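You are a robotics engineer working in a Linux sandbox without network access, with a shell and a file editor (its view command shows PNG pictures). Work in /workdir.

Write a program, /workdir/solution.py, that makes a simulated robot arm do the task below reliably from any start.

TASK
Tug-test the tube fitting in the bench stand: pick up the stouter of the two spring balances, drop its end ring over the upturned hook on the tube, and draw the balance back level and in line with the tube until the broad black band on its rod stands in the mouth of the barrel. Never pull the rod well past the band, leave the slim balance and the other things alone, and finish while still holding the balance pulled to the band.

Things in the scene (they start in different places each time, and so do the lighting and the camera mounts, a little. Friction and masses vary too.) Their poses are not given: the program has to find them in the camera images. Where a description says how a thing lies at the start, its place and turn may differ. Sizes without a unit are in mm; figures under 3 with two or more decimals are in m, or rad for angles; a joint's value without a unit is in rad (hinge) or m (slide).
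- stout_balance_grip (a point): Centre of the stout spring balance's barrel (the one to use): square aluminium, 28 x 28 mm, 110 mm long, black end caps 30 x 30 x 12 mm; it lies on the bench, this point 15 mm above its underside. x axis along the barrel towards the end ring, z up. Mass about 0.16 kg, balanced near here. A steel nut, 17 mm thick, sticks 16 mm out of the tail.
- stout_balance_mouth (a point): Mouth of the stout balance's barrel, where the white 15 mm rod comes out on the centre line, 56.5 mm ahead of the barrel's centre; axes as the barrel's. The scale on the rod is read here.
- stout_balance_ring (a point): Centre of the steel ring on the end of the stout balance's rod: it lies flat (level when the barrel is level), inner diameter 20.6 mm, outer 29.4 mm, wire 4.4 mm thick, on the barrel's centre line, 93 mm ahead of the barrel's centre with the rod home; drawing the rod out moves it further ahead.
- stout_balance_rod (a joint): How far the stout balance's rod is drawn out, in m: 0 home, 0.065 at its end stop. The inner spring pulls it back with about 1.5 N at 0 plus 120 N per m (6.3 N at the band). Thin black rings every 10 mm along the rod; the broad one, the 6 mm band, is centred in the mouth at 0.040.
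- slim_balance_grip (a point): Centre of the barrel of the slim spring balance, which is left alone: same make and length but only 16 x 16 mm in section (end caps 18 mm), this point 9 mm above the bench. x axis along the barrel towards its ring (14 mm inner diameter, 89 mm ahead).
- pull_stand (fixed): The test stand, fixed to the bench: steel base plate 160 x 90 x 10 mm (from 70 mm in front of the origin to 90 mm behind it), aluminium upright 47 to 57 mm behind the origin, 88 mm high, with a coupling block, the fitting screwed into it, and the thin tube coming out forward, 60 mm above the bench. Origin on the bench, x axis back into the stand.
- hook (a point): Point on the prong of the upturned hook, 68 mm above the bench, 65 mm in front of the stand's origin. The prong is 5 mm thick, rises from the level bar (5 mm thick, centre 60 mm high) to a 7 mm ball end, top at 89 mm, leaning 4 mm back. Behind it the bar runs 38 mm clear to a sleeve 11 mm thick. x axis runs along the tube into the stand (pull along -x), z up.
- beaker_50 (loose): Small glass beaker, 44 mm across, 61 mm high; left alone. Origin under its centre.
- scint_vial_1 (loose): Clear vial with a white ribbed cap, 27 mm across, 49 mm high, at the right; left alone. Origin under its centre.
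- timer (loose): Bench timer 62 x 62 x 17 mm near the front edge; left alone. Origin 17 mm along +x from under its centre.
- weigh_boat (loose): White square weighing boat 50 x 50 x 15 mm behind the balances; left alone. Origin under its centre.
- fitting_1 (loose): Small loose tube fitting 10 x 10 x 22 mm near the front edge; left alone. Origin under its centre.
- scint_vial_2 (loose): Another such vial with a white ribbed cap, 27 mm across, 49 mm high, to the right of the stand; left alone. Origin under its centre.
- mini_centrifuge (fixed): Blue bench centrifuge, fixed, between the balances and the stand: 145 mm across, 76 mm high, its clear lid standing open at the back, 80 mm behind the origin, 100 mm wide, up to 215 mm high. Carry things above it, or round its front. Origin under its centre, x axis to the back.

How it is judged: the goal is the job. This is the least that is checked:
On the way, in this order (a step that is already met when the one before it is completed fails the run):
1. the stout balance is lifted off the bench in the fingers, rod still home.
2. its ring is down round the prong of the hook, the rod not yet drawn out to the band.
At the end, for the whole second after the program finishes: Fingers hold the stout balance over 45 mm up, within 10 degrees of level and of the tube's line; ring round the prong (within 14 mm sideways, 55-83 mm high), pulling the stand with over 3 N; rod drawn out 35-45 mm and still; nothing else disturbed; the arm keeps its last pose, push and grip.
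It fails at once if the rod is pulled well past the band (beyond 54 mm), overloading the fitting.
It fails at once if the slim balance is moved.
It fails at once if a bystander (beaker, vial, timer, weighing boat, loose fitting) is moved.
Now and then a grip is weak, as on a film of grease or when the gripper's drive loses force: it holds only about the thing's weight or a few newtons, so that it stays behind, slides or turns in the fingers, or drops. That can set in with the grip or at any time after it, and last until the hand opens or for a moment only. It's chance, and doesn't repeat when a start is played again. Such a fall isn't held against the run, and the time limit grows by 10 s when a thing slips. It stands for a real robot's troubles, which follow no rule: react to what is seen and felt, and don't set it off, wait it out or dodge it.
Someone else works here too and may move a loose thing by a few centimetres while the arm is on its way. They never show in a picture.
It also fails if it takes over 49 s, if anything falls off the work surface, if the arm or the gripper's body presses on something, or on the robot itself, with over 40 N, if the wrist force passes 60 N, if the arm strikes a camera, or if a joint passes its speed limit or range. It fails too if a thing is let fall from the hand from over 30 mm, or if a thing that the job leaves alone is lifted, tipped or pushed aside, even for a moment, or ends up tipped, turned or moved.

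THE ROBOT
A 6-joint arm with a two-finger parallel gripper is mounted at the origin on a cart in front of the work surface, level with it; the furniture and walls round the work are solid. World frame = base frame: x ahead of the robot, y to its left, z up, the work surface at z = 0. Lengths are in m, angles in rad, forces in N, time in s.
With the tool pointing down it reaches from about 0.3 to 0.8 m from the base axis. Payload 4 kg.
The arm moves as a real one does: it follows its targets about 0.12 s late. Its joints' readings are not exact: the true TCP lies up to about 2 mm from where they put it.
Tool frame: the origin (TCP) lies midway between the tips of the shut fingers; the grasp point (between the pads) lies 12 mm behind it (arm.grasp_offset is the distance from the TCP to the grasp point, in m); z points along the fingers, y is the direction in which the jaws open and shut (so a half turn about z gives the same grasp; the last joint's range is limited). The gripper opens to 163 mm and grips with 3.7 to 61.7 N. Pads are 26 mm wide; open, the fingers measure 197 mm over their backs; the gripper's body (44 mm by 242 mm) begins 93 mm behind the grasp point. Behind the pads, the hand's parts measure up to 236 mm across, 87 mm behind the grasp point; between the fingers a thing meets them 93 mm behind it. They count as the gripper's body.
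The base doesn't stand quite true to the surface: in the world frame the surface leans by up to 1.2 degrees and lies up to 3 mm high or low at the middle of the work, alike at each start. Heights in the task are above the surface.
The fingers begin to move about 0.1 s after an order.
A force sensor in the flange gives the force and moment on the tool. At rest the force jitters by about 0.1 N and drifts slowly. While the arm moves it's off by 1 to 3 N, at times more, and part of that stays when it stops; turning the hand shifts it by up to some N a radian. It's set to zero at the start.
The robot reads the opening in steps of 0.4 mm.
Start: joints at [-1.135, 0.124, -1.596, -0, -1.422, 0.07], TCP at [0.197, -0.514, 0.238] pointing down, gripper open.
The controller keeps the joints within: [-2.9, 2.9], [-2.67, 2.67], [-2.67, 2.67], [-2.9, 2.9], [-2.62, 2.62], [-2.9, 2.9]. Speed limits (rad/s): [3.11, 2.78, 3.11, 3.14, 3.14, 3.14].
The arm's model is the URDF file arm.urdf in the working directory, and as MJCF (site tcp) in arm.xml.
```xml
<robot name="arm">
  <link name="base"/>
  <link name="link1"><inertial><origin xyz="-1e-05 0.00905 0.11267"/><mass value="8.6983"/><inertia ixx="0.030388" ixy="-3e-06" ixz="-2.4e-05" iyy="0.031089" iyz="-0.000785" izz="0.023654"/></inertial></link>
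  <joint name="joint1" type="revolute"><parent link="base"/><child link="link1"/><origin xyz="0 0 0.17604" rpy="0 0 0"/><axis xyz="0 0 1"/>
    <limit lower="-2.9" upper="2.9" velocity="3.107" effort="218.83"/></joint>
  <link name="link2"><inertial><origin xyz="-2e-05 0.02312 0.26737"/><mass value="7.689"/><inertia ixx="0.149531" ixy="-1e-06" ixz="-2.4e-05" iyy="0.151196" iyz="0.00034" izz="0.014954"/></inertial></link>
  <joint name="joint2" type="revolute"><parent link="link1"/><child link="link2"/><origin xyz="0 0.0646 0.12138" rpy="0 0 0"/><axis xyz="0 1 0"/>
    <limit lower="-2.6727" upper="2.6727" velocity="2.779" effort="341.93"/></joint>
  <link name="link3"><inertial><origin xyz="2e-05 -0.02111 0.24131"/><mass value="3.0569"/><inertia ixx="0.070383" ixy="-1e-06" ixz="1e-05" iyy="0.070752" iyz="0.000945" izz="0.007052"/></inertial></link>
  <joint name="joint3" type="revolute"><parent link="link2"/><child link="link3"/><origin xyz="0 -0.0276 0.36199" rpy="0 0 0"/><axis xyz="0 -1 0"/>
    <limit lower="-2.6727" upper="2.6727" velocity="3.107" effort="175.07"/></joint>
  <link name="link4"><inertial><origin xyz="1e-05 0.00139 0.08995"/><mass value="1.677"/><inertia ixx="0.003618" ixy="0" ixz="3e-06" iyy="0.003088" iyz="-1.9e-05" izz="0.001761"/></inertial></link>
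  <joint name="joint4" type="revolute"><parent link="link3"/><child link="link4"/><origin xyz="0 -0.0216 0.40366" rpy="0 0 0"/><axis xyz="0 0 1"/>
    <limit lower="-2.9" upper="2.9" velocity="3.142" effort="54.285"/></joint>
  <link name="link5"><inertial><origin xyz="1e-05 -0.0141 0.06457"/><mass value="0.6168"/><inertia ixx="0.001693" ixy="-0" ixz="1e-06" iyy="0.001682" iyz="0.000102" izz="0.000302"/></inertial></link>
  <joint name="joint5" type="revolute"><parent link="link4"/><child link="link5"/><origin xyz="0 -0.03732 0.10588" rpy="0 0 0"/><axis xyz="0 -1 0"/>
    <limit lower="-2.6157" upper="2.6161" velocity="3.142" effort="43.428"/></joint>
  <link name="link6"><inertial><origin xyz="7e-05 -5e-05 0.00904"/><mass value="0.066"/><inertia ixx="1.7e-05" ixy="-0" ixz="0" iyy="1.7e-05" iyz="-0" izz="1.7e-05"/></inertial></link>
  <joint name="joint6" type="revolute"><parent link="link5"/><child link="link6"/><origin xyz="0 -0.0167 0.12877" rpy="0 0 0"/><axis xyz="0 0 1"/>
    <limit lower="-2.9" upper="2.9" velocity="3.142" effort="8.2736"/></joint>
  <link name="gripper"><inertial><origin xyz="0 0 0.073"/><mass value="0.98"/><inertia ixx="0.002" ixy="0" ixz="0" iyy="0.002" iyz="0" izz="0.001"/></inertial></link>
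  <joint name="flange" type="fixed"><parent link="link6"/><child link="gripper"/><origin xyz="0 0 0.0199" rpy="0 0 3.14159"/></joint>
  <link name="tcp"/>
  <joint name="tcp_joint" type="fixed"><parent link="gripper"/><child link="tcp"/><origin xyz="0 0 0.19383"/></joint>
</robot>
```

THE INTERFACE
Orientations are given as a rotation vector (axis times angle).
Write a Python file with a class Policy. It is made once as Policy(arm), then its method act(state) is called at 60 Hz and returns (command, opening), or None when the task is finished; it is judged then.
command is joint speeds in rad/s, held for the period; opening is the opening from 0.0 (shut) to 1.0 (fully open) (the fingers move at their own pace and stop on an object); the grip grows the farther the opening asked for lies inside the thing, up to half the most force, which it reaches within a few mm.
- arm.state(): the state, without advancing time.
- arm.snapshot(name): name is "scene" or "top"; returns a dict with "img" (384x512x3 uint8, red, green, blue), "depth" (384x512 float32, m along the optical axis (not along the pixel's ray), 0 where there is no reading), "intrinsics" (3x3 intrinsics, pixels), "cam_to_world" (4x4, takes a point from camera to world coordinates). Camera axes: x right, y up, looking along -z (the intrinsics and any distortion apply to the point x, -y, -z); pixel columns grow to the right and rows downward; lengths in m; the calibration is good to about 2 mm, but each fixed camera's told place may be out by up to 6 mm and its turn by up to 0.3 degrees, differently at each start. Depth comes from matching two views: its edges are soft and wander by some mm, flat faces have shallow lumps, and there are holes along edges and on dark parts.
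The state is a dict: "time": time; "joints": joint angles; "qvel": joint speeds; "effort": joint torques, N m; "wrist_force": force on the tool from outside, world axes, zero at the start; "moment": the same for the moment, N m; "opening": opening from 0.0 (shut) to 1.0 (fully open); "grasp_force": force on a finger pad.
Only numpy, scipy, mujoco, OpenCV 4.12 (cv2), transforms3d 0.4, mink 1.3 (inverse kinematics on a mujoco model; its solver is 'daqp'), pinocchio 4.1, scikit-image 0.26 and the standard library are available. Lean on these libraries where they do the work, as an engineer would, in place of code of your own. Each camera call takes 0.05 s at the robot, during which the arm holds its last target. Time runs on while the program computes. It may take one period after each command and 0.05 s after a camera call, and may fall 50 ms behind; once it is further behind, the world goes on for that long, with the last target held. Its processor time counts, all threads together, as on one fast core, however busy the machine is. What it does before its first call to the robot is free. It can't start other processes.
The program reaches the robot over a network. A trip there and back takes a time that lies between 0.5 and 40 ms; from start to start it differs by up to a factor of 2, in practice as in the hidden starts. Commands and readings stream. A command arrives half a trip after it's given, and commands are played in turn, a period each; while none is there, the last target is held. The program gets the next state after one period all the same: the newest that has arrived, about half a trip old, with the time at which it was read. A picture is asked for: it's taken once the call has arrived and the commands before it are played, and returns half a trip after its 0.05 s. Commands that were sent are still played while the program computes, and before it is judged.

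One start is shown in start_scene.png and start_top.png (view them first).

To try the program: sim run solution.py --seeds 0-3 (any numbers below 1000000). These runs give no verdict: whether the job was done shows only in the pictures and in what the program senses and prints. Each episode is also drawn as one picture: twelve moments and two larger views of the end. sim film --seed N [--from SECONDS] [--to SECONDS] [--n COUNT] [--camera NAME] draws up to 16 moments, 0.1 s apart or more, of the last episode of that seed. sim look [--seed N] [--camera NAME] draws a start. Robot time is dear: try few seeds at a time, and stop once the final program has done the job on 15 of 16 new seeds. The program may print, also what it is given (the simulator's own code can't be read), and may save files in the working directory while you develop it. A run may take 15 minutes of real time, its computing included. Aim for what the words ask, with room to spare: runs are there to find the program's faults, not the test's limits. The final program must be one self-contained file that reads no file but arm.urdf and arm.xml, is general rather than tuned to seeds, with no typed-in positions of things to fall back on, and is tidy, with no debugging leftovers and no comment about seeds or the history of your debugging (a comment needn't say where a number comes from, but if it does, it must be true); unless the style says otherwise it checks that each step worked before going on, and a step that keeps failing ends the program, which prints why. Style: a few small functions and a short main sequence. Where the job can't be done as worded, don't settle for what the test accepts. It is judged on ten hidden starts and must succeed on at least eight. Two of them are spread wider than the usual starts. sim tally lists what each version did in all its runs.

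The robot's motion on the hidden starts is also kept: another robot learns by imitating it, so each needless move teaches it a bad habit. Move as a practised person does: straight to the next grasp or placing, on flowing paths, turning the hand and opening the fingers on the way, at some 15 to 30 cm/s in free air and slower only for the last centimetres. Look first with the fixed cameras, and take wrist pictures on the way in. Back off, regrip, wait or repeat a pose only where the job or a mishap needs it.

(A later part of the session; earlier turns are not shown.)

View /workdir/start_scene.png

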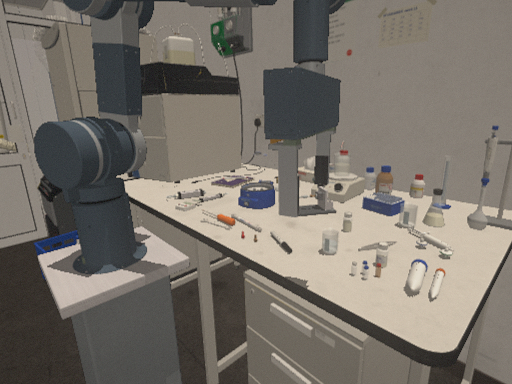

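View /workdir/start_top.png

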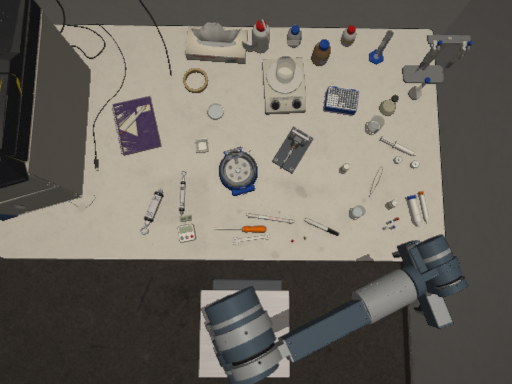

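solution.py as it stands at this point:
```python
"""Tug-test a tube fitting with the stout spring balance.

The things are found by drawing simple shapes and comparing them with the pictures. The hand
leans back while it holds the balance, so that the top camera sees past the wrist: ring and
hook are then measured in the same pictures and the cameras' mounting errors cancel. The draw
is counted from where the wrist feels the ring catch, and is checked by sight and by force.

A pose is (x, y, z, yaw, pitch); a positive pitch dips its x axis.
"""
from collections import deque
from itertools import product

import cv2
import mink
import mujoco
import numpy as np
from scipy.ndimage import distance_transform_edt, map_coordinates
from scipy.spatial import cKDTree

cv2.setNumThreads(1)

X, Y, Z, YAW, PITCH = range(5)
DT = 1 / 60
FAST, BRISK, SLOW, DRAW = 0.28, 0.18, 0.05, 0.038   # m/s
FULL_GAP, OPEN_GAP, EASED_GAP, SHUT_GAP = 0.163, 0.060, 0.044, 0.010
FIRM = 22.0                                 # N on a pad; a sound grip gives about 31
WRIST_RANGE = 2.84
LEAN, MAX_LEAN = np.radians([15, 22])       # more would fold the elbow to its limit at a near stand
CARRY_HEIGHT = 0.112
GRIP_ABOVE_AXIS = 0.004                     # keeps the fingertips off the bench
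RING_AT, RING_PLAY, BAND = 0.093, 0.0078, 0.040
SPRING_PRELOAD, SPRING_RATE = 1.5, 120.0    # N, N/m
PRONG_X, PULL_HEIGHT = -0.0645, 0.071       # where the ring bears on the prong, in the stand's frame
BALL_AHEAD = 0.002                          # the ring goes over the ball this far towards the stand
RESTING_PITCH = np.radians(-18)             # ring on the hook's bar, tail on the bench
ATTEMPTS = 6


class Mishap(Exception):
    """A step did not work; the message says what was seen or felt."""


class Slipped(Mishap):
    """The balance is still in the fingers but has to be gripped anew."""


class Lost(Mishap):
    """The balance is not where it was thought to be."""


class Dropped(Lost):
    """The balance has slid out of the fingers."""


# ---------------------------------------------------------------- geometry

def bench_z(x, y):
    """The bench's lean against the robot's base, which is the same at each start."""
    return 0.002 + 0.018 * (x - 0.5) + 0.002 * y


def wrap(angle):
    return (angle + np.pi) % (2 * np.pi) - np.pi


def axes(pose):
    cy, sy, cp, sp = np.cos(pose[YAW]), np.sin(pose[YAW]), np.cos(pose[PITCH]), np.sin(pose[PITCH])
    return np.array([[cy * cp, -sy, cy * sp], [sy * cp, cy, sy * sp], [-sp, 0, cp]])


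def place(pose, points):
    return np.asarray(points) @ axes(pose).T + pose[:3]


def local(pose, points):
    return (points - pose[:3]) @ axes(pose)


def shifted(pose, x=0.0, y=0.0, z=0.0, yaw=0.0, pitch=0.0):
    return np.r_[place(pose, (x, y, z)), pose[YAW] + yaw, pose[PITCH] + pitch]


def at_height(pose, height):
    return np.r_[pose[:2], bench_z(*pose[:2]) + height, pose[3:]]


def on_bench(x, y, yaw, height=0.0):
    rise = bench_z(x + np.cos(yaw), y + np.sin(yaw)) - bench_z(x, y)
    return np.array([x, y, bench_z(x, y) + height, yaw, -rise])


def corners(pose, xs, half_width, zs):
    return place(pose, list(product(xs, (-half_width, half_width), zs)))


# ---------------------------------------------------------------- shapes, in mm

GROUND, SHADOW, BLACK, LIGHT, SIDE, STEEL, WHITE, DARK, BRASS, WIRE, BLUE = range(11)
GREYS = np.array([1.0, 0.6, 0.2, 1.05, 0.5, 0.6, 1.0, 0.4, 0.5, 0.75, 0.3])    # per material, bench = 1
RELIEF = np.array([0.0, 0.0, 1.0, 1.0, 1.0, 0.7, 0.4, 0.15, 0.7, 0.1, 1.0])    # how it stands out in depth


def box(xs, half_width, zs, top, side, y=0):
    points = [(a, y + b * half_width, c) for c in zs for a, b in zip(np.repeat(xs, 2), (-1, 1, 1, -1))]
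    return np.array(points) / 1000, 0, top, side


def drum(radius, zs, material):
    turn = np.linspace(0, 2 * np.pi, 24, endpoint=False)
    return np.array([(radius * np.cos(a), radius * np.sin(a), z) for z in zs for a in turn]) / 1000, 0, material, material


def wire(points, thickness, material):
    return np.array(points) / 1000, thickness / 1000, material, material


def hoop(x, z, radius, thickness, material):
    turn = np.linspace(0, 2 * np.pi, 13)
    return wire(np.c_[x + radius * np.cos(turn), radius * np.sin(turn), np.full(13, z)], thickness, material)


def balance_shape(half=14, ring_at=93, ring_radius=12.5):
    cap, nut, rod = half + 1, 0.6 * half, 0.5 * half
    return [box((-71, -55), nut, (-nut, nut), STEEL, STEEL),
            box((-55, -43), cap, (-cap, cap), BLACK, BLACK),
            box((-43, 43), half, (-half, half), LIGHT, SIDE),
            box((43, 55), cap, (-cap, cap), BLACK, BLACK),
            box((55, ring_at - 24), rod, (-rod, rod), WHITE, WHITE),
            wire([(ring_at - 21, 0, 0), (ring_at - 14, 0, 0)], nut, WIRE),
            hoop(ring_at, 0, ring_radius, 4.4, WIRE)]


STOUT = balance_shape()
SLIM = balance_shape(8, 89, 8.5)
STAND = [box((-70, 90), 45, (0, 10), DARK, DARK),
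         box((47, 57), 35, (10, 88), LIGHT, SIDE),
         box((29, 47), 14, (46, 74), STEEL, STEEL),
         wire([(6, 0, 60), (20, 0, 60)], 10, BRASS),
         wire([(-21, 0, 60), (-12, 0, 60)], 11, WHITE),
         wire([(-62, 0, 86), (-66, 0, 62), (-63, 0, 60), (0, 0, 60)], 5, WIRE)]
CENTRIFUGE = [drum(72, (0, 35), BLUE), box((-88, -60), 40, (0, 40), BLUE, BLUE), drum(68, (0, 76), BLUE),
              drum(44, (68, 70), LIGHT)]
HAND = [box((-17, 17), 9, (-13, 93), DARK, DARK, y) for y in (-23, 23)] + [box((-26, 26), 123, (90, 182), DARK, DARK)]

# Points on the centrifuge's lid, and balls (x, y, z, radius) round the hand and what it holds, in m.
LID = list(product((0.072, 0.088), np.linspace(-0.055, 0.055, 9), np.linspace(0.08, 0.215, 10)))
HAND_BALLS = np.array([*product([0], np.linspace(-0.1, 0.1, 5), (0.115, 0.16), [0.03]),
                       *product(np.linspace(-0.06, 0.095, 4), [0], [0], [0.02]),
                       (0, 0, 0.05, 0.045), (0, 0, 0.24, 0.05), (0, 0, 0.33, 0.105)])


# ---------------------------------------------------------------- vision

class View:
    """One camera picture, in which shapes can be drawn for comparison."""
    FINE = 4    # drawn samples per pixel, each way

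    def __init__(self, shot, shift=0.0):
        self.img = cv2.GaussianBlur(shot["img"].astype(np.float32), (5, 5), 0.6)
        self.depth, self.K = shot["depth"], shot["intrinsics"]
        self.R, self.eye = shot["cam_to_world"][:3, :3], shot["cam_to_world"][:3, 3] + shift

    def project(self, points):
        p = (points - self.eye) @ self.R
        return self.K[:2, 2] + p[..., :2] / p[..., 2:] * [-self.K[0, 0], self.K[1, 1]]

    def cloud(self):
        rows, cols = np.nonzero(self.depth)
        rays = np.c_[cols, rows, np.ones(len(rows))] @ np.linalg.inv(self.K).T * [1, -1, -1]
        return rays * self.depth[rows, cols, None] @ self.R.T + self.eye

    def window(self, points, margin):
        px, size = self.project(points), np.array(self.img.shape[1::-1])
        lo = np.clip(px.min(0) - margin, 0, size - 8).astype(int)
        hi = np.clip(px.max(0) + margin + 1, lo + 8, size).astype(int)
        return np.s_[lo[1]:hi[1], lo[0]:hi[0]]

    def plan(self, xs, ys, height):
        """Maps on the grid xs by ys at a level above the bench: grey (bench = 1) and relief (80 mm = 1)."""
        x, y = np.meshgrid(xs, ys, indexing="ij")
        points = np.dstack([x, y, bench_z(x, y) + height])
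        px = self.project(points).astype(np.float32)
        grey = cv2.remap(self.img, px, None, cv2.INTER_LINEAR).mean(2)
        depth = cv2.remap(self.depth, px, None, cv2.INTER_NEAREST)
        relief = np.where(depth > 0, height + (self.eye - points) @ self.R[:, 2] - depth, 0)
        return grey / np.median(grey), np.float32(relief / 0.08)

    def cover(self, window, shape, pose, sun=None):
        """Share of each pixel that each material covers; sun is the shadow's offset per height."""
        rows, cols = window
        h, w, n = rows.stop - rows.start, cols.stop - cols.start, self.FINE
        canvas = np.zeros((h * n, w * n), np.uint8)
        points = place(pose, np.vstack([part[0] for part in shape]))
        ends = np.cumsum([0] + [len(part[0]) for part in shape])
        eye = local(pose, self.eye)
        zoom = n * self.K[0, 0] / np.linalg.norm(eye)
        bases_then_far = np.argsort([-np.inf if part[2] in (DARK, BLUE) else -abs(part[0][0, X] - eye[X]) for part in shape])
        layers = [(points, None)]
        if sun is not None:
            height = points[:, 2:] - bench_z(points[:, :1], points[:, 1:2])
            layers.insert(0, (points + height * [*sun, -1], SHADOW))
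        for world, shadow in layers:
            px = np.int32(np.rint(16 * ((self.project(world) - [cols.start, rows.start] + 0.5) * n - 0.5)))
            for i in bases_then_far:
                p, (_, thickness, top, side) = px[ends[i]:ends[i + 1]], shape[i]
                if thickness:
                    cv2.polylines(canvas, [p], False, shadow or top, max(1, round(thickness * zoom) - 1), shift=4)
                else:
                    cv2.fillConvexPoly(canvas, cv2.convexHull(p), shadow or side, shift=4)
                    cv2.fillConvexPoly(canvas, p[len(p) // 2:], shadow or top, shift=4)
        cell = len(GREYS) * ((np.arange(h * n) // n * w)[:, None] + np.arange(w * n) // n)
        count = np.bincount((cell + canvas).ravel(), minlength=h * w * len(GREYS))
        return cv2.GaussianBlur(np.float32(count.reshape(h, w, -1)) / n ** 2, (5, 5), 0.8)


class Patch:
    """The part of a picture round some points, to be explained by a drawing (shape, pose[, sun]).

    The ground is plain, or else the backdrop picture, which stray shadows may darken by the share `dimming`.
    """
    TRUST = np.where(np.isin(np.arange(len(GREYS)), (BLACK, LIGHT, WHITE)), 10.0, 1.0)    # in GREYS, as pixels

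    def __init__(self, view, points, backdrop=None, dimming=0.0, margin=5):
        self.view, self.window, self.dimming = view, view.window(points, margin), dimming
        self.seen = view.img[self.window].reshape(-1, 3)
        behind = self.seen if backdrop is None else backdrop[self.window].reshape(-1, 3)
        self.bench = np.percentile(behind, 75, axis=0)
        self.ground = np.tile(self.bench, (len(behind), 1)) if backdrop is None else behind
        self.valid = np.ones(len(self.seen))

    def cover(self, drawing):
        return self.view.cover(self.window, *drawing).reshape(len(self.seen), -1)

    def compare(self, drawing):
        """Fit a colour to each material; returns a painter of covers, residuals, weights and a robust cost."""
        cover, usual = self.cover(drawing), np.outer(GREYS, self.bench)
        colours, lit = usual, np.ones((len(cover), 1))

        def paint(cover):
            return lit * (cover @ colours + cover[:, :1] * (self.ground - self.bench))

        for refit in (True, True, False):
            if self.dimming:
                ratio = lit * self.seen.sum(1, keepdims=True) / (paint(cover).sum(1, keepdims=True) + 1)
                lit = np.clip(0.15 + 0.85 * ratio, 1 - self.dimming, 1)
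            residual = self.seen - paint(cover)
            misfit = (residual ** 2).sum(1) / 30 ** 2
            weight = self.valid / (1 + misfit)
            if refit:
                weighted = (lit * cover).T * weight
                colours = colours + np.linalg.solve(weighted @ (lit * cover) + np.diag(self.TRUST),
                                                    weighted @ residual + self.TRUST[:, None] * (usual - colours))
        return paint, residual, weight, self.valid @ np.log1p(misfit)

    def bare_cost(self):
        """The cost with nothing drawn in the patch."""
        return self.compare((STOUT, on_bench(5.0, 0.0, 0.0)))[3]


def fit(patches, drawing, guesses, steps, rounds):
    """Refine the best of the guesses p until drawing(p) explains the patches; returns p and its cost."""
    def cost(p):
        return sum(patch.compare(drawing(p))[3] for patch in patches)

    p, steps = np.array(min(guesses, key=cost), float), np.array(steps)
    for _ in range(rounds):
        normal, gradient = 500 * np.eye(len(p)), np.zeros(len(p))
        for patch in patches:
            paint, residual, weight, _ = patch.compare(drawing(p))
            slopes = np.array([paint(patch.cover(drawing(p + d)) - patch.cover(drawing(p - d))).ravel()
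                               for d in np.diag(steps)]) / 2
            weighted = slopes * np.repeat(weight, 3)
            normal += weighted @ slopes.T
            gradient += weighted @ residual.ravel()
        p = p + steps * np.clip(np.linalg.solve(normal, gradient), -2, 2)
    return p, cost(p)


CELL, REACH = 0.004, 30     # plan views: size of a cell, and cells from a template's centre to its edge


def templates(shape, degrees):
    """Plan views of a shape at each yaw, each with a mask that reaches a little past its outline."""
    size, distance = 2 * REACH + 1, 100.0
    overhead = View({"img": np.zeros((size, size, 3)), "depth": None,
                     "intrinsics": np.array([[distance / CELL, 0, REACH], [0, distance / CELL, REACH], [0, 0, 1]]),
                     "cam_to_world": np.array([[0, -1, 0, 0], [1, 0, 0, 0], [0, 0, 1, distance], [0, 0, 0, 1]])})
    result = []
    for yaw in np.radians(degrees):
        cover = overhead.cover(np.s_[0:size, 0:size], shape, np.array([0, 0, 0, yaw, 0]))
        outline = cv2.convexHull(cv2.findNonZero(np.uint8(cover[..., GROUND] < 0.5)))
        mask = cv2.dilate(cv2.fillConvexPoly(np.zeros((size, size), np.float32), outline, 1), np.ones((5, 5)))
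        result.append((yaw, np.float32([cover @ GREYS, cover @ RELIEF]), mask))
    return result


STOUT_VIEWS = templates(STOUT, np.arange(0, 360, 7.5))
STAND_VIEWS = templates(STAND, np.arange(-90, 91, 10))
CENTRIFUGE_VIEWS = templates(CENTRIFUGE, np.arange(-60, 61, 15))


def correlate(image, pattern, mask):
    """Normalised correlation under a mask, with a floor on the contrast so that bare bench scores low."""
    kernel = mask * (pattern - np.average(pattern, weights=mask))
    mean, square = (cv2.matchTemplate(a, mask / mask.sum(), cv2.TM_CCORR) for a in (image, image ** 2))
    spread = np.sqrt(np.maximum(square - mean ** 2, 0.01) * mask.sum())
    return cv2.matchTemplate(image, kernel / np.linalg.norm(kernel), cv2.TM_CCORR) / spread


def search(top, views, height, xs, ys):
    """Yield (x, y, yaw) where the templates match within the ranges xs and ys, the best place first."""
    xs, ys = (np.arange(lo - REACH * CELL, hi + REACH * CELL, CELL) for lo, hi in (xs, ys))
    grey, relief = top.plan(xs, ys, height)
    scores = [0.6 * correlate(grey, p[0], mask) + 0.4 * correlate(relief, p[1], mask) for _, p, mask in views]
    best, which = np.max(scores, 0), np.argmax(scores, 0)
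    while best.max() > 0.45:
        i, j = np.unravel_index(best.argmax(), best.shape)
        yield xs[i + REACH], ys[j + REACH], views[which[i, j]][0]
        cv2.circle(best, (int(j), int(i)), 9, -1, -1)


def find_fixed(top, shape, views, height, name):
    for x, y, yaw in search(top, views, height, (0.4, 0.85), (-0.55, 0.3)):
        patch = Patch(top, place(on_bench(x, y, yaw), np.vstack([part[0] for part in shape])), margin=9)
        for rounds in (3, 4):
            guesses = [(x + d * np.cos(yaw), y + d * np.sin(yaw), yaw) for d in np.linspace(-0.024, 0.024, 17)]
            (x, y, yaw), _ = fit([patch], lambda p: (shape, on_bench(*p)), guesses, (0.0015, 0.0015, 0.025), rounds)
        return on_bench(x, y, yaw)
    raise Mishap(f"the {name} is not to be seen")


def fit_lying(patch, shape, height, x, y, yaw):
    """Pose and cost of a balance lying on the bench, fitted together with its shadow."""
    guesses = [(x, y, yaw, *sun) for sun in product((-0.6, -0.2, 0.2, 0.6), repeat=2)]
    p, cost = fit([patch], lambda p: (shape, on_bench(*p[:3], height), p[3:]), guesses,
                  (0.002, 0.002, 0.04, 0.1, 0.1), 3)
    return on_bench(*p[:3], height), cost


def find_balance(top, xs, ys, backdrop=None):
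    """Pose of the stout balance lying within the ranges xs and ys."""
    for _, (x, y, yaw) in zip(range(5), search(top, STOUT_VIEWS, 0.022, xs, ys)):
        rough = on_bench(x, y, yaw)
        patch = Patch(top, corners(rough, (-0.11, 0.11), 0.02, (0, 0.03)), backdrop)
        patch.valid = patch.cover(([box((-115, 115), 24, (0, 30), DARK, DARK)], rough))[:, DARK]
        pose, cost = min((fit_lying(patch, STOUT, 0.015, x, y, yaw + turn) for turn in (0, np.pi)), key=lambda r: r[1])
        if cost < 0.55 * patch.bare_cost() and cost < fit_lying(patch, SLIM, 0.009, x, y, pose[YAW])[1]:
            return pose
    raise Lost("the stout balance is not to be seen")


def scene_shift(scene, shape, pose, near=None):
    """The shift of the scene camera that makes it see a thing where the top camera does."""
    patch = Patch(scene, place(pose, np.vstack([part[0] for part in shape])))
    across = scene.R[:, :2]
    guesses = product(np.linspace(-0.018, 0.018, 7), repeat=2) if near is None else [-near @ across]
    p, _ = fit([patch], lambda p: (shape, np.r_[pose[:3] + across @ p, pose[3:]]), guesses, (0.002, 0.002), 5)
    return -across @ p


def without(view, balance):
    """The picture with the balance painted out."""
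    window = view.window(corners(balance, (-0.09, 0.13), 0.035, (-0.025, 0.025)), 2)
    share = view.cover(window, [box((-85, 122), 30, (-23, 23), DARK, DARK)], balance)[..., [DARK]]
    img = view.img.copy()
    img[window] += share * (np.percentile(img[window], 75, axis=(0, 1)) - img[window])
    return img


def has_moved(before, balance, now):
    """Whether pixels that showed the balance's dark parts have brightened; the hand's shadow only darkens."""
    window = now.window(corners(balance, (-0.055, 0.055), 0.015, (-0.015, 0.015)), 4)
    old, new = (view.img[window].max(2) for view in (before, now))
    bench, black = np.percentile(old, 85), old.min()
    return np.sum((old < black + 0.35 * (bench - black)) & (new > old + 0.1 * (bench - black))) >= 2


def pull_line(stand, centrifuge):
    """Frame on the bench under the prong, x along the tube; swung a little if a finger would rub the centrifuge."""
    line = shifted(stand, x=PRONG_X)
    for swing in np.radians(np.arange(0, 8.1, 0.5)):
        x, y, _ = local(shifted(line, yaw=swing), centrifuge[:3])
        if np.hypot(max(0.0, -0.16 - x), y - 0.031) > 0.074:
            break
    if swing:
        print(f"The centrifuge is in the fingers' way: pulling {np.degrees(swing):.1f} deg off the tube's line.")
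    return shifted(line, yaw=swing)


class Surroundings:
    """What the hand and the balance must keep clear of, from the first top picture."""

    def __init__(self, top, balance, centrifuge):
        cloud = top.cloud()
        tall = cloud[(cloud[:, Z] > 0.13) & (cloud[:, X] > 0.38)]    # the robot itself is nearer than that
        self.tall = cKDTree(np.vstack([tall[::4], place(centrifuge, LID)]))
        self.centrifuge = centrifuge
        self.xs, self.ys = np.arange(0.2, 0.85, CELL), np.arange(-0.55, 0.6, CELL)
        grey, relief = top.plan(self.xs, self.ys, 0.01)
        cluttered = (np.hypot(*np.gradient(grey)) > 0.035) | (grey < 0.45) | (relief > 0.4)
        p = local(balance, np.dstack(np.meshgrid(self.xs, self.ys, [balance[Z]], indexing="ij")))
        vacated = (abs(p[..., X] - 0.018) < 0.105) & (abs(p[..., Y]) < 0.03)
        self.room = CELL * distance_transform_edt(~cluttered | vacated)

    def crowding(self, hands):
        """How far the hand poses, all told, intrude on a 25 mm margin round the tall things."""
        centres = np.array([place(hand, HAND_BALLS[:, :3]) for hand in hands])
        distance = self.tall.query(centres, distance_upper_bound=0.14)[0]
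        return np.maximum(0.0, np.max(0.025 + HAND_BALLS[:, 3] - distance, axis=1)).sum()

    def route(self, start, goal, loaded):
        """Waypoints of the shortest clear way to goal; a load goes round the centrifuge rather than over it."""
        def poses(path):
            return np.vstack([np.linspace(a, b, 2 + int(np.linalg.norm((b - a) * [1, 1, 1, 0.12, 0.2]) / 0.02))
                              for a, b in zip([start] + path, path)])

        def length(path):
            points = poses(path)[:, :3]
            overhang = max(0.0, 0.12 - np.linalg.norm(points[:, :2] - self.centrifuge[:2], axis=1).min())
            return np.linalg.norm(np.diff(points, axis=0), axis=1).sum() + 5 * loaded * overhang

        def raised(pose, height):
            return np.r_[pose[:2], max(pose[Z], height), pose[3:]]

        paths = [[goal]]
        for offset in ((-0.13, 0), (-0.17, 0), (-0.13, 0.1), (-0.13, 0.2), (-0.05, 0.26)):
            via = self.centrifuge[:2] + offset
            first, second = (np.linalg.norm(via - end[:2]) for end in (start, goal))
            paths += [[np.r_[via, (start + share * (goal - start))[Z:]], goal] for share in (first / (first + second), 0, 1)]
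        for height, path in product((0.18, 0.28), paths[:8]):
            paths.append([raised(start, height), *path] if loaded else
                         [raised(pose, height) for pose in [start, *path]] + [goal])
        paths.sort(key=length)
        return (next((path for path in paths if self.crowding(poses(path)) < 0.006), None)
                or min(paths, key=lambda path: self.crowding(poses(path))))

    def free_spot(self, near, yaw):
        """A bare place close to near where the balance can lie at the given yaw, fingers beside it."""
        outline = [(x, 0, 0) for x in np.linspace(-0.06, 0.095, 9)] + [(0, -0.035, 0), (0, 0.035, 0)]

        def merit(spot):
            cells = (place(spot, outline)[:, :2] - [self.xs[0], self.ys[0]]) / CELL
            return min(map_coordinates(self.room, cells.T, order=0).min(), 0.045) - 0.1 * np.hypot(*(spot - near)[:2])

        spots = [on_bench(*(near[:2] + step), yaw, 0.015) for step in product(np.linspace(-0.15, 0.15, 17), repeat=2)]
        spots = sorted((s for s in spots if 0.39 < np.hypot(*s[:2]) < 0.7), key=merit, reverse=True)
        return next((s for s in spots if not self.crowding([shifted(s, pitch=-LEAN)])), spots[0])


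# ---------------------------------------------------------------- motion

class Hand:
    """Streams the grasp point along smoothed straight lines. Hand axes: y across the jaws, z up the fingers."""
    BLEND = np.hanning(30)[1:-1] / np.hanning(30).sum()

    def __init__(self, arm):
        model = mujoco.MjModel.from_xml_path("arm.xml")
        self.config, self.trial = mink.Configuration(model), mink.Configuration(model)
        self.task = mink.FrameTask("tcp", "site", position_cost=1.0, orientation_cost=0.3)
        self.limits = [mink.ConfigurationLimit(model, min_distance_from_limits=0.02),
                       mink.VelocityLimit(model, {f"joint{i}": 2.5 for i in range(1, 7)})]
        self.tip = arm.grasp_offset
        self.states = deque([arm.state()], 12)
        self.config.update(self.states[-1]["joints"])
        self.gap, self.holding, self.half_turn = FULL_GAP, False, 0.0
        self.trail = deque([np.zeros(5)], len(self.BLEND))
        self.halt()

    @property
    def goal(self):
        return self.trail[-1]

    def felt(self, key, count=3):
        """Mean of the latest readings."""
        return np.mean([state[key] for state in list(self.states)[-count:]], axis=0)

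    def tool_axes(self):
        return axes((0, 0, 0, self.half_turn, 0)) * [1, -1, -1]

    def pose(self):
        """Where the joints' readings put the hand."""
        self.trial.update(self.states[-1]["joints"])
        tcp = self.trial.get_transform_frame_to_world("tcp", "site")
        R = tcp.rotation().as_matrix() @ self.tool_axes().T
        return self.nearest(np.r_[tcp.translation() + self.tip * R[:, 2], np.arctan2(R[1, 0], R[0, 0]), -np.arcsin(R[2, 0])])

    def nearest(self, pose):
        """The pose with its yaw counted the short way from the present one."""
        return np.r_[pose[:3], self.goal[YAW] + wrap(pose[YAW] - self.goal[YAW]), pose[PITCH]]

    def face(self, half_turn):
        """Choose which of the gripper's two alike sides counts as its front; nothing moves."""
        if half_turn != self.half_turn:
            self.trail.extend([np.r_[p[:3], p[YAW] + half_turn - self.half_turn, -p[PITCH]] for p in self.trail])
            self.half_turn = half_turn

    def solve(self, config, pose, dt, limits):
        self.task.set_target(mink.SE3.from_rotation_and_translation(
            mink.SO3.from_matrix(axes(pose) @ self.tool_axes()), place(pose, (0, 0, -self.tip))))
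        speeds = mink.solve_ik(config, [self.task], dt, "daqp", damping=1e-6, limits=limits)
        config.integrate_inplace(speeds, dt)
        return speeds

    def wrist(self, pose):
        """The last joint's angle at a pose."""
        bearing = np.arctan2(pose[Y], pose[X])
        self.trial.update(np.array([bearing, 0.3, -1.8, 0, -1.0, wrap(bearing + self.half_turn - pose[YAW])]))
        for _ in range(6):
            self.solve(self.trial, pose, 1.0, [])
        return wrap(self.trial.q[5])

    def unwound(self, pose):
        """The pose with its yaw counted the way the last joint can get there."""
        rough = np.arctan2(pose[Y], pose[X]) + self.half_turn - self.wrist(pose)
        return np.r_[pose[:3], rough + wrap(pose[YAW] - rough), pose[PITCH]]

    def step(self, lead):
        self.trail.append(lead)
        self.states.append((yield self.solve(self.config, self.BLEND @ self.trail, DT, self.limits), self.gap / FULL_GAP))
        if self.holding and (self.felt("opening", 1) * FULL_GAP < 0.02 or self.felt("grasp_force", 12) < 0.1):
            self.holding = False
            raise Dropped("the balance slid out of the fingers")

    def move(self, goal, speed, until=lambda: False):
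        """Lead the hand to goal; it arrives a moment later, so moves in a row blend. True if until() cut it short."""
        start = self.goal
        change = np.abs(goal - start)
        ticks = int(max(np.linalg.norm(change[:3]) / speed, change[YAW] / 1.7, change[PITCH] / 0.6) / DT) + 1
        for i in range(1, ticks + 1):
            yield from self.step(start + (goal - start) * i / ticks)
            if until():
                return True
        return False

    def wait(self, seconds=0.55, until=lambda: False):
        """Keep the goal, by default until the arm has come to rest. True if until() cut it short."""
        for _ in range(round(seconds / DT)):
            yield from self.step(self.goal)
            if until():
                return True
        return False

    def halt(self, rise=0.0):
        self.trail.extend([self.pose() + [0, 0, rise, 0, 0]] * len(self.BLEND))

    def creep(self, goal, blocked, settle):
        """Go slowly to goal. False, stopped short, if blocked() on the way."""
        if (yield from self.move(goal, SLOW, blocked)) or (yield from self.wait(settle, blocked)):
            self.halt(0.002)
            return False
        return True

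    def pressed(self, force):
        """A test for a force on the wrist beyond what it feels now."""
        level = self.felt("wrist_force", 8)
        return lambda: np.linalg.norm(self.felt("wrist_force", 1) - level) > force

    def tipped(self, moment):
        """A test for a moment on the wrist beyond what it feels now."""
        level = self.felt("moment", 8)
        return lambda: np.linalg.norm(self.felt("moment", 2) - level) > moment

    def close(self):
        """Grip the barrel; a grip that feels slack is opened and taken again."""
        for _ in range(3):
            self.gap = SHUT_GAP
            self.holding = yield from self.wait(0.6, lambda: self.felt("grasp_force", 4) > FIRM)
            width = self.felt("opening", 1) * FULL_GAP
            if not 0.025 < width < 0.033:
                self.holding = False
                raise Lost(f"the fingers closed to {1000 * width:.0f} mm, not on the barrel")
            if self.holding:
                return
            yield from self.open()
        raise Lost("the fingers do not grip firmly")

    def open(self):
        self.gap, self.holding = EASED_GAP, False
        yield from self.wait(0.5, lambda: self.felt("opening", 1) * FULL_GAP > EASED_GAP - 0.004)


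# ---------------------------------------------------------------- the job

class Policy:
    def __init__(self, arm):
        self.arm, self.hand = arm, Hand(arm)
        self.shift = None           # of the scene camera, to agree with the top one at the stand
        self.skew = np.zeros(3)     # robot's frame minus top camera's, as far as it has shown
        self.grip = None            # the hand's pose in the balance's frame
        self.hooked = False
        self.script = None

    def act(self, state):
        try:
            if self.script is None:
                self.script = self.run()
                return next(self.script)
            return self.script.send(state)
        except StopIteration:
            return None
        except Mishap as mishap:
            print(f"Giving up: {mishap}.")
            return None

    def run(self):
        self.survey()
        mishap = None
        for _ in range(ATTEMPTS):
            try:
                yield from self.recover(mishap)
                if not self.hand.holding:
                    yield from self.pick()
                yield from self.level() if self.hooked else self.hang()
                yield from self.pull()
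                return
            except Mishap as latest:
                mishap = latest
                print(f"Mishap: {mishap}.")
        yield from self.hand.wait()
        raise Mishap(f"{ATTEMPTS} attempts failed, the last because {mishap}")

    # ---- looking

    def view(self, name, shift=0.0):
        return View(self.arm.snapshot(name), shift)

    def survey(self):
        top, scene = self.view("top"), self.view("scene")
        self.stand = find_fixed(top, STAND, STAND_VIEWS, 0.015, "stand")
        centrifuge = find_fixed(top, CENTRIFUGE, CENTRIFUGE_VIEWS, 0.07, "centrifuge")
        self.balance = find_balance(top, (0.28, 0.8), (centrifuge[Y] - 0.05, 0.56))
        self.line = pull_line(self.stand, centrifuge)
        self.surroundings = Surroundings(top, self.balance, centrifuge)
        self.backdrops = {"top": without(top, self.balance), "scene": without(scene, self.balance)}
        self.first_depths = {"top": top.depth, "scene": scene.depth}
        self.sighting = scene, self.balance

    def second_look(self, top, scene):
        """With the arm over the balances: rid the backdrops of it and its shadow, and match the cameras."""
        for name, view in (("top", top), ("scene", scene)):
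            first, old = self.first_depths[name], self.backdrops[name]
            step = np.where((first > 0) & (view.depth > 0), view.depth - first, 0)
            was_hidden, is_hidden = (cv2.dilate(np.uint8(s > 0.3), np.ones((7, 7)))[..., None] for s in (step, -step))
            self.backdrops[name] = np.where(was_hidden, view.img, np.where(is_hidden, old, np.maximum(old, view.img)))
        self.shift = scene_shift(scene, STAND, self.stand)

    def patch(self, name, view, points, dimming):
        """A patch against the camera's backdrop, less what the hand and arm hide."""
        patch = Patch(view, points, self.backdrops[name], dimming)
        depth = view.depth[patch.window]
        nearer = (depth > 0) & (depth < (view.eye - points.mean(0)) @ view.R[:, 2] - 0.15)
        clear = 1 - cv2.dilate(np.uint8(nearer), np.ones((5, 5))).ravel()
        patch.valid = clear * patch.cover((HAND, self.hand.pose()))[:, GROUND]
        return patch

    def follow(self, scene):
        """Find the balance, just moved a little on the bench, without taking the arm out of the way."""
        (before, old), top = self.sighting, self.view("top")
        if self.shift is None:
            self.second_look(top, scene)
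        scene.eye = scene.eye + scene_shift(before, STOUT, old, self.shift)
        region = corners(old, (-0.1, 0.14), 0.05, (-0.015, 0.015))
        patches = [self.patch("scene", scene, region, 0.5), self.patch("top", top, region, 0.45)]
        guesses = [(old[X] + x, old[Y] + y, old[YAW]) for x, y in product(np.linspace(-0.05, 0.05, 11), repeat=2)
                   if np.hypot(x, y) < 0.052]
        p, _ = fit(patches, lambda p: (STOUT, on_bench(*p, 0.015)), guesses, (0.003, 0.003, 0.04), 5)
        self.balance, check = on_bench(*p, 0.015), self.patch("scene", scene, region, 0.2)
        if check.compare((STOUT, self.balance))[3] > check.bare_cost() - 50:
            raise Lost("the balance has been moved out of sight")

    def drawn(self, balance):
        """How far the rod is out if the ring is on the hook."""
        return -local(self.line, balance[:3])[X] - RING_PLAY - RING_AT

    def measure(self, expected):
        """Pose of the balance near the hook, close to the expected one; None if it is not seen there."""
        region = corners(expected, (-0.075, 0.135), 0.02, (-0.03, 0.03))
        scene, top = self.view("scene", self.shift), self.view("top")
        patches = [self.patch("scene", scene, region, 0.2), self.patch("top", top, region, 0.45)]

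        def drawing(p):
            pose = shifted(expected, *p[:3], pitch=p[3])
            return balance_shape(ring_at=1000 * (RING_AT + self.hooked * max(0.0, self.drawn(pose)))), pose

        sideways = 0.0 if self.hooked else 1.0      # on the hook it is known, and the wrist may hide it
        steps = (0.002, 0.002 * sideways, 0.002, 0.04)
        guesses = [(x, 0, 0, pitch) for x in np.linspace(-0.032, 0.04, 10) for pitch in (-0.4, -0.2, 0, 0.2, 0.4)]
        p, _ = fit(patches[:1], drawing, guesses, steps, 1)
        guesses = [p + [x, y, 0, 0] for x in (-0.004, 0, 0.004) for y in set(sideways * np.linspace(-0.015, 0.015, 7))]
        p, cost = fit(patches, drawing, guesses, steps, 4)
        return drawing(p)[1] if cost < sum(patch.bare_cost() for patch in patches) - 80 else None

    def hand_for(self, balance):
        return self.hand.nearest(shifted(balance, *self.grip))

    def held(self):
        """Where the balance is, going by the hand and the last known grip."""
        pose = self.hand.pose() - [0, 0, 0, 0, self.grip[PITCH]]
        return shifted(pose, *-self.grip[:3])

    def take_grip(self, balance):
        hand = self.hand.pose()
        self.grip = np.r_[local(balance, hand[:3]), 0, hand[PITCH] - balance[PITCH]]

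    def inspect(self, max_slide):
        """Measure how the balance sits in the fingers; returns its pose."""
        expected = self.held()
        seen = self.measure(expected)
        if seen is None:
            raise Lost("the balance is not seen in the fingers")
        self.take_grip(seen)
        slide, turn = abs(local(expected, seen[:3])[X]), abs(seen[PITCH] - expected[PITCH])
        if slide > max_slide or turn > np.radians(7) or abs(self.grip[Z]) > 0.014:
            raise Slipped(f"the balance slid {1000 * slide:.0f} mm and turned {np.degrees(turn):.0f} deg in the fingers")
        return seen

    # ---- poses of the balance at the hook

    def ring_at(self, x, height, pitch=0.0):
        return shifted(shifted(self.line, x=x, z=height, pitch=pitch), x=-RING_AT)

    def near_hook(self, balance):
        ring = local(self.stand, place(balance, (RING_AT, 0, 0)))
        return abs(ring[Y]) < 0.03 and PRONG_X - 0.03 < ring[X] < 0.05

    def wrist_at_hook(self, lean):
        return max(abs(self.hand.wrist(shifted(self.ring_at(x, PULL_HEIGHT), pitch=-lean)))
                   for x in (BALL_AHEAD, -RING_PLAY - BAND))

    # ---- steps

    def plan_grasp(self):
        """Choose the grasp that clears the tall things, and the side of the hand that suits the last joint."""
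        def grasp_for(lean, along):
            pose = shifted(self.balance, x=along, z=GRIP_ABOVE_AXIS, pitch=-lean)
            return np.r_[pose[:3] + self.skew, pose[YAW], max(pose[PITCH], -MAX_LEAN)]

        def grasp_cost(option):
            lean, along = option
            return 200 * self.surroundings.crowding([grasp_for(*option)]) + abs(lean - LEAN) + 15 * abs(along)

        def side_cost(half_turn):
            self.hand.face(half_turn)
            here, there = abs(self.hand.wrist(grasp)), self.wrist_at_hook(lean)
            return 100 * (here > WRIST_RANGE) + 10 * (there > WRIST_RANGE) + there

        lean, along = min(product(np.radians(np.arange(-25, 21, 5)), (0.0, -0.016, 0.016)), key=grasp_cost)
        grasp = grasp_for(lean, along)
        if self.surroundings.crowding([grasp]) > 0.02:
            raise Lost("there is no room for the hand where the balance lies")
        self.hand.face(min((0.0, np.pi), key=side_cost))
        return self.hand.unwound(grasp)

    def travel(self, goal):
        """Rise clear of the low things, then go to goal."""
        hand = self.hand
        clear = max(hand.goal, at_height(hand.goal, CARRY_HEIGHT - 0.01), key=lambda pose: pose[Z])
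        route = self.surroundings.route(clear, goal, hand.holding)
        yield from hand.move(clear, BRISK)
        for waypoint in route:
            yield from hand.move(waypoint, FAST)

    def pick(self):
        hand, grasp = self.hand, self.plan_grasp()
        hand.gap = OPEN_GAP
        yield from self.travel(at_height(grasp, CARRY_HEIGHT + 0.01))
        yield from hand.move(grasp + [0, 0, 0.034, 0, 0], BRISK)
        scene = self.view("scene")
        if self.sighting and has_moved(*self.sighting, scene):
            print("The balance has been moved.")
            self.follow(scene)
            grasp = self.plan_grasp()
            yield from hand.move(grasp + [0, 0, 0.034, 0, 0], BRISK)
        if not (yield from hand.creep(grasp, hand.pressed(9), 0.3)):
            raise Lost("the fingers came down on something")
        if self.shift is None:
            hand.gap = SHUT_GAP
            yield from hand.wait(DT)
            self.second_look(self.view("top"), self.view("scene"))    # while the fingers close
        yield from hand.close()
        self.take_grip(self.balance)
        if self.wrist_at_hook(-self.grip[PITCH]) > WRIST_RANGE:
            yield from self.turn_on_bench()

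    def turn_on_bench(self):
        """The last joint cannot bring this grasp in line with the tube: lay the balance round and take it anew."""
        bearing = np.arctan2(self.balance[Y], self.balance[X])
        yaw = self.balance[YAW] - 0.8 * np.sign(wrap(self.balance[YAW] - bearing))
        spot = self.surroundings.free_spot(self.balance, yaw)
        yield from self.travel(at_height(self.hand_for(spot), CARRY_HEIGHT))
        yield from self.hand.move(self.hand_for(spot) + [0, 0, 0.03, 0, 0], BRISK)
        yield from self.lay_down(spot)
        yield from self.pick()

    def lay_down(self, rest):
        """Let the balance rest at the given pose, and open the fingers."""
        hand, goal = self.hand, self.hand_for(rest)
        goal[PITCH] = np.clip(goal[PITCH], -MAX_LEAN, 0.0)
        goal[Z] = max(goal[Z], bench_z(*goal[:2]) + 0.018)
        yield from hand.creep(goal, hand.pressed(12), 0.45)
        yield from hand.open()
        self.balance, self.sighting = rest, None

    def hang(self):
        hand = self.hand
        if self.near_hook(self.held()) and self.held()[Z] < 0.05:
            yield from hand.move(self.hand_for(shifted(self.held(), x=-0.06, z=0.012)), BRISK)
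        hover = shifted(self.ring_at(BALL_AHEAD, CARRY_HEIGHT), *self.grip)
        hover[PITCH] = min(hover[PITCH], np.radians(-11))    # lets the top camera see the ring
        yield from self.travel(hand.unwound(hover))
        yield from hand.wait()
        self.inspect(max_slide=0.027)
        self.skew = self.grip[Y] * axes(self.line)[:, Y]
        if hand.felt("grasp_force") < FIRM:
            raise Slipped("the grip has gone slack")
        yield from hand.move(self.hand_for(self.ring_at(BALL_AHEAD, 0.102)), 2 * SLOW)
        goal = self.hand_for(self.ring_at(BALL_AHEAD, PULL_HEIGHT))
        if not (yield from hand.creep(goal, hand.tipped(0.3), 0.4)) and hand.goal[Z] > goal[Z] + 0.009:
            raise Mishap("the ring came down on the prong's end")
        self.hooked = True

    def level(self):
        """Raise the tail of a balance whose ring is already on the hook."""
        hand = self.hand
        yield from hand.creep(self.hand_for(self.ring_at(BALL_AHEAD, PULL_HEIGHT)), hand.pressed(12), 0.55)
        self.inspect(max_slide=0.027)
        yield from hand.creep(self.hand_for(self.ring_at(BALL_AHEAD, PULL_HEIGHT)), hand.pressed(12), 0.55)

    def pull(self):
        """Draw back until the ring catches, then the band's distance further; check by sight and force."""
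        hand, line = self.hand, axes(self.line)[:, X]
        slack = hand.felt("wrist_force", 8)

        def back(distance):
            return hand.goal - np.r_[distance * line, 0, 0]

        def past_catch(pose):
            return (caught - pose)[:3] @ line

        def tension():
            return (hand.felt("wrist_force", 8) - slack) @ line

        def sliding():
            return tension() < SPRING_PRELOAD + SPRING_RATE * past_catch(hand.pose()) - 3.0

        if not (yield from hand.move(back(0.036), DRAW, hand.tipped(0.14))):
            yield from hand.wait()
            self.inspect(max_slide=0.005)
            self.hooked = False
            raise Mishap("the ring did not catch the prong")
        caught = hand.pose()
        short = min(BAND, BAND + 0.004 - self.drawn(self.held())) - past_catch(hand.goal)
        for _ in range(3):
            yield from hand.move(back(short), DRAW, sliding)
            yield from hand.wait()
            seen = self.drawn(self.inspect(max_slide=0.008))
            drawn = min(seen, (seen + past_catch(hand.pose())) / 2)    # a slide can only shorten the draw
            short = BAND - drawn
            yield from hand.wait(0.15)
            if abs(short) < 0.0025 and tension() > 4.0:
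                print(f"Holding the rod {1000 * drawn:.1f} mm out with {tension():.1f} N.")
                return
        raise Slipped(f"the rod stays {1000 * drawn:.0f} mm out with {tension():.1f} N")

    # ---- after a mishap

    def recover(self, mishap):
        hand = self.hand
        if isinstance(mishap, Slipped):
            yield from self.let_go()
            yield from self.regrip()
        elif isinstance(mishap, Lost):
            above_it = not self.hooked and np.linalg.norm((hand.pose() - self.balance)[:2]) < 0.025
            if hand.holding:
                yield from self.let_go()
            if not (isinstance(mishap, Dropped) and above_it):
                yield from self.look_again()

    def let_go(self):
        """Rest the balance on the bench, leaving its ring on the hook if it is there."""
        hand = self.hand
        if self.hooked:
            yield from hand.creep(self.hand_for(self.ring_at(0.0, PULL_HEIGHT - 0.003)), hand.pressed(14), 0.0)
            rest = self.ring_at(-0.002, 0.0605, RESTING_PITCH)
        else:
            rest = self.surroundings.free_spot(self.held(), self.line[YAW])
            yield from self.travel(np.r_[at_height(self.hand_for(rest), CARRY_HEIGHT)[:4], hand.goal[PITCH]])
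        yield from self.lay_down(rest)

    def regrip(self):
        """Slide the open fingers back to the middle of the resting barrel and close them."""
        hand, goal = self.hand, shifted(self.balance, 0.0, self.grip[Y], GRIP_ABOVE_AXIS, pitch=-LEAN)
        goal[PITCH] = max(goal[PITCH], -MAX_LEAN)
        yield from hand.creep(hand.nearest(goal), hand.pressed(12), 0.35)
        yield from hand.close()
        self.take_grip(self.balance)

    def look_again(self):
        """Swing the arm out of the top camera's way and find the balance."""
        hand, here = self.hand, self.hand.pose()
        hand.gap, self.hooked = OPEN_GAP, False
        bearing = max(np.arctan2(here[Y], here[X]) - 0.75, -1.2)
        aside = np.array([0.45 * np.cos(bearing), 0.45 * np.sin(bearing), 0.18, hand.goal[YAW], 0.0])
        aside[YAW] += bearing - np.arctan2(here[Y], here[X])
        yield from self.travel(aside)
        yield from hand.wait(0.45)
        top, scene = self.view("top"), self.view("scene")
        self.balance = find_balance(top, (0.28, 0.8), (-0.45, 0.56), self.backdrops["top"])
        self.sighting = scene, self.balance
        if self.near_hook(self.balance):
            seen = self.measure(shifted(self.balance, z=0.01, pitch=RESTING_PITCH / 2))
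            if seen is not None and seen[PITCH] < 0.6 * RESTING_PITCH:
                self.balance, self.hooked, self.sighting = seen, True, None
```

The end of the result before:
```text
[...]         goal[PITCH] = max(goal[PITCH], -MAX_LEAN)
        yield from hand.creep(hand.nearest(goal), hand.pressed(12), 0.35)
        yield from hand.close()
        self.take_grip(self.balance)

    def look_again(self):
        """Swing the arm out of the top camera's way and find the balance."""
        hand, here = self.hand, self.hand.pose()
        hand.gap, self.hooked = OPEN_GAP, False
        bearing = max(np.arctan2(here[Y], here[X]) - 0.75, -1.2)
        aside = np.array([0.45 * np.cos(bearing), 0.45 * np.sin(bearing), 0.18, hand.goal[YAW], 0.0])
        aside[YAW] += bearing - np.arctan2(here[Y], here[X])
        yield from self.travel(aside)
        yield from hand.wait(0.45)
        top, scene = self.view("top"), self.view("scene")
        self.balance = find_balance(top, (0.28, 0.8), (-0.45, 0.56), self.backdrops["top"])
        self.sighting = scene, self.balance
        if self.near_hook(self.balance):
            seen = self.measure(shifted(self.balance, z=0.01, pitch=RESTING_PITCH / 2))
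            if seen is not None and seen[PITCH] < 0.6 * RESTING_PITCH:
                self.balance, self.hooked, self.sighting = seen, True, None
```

```bash
cd /workdir; python3 rp.py 2352383 >/dev/null; python3 - <<'E'
s=open('solution.py').read()
def rep(a,b):
    global s
    assert s.count(a)>=1,a
    s=s.replace(a,b)
a=s.index("def pull_line");b=s.index("class Surroundings")
s=s[:a]+'''def clear_line(stand, centrifuge, room, most):
    """Frame on the bench under the prong, x along the tube; swung by up to `most` degrees
    if need be, so that the hand's track keeps `room` from the centrifuge's centre."""
    for swing in np.radians(np.arange(0, most + 0.1, 0.5)):
        line = shifted(stand, x=PRONG_X, yaw=swing)
        x, y, _ = local(line, centrifuge[:3])
        if np.hypot(max(0.0, -0.16 - x), y) > room:
            break
    return line


'''+s[b:]
rep('''        self.line = pull_line(self.stand, centrifuge)
''','''        self.line = clear_line(self.stand, centrifuge, 0.105, 8)
        self.resting_line = clear_line(self.stand, centrifuge, 0.13, 25)    # for open fingers, low down
        if swing := np.degrees(self.line[YAW] - self.stand[YAW]):
            print(f"The centrifuge is in the fingers' way: pulling {swing:.1f} deg off the tube's line.")
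''')
rep('''    def ring_at(self, x, height, pitch=0.0):
        return shifted(shifted(self.line, x=x, z=height, pitch=pitch), x=-RING_AT)
''','''    def ring_at(self, x, height):
        return shifted(self.line, x=x - RING_AT, z=height)
''')
rep('''            yield from hand.creep(self.hand_for(self.ring_at(0.0, PULL_HEIGHT - 0.003)), hand.pressed(14), 0.0)
            rest = self.ring_at(-0.002, 0.0605, RESTING_PITCH)
''','''            slack = shifted(self.resting_line, x=-RING_AT, z=PULL_HEIGHT - 0.003)
            yield from hand.creep(self.hand_for(slack), hand.pressed(14), 0.0)
            rest = shifted(shifted(self.resting_line, x=-0.002, z=RESTING_HEIGHT, pitch=RESTING_PITCH), x=-RING_AT)
''')
rep("RESTING_PITCH = np.radians(-18)             # ring on the hook's bar, tail on the bench","RESTING_HEIGHT, RESTING_PITCH = 0.061, np.radians(-18)  # ring on the hook's bar, tail on the bench")
open('solution.py','w').write(s)
E
```

View /workdir/pics/p2352383.png

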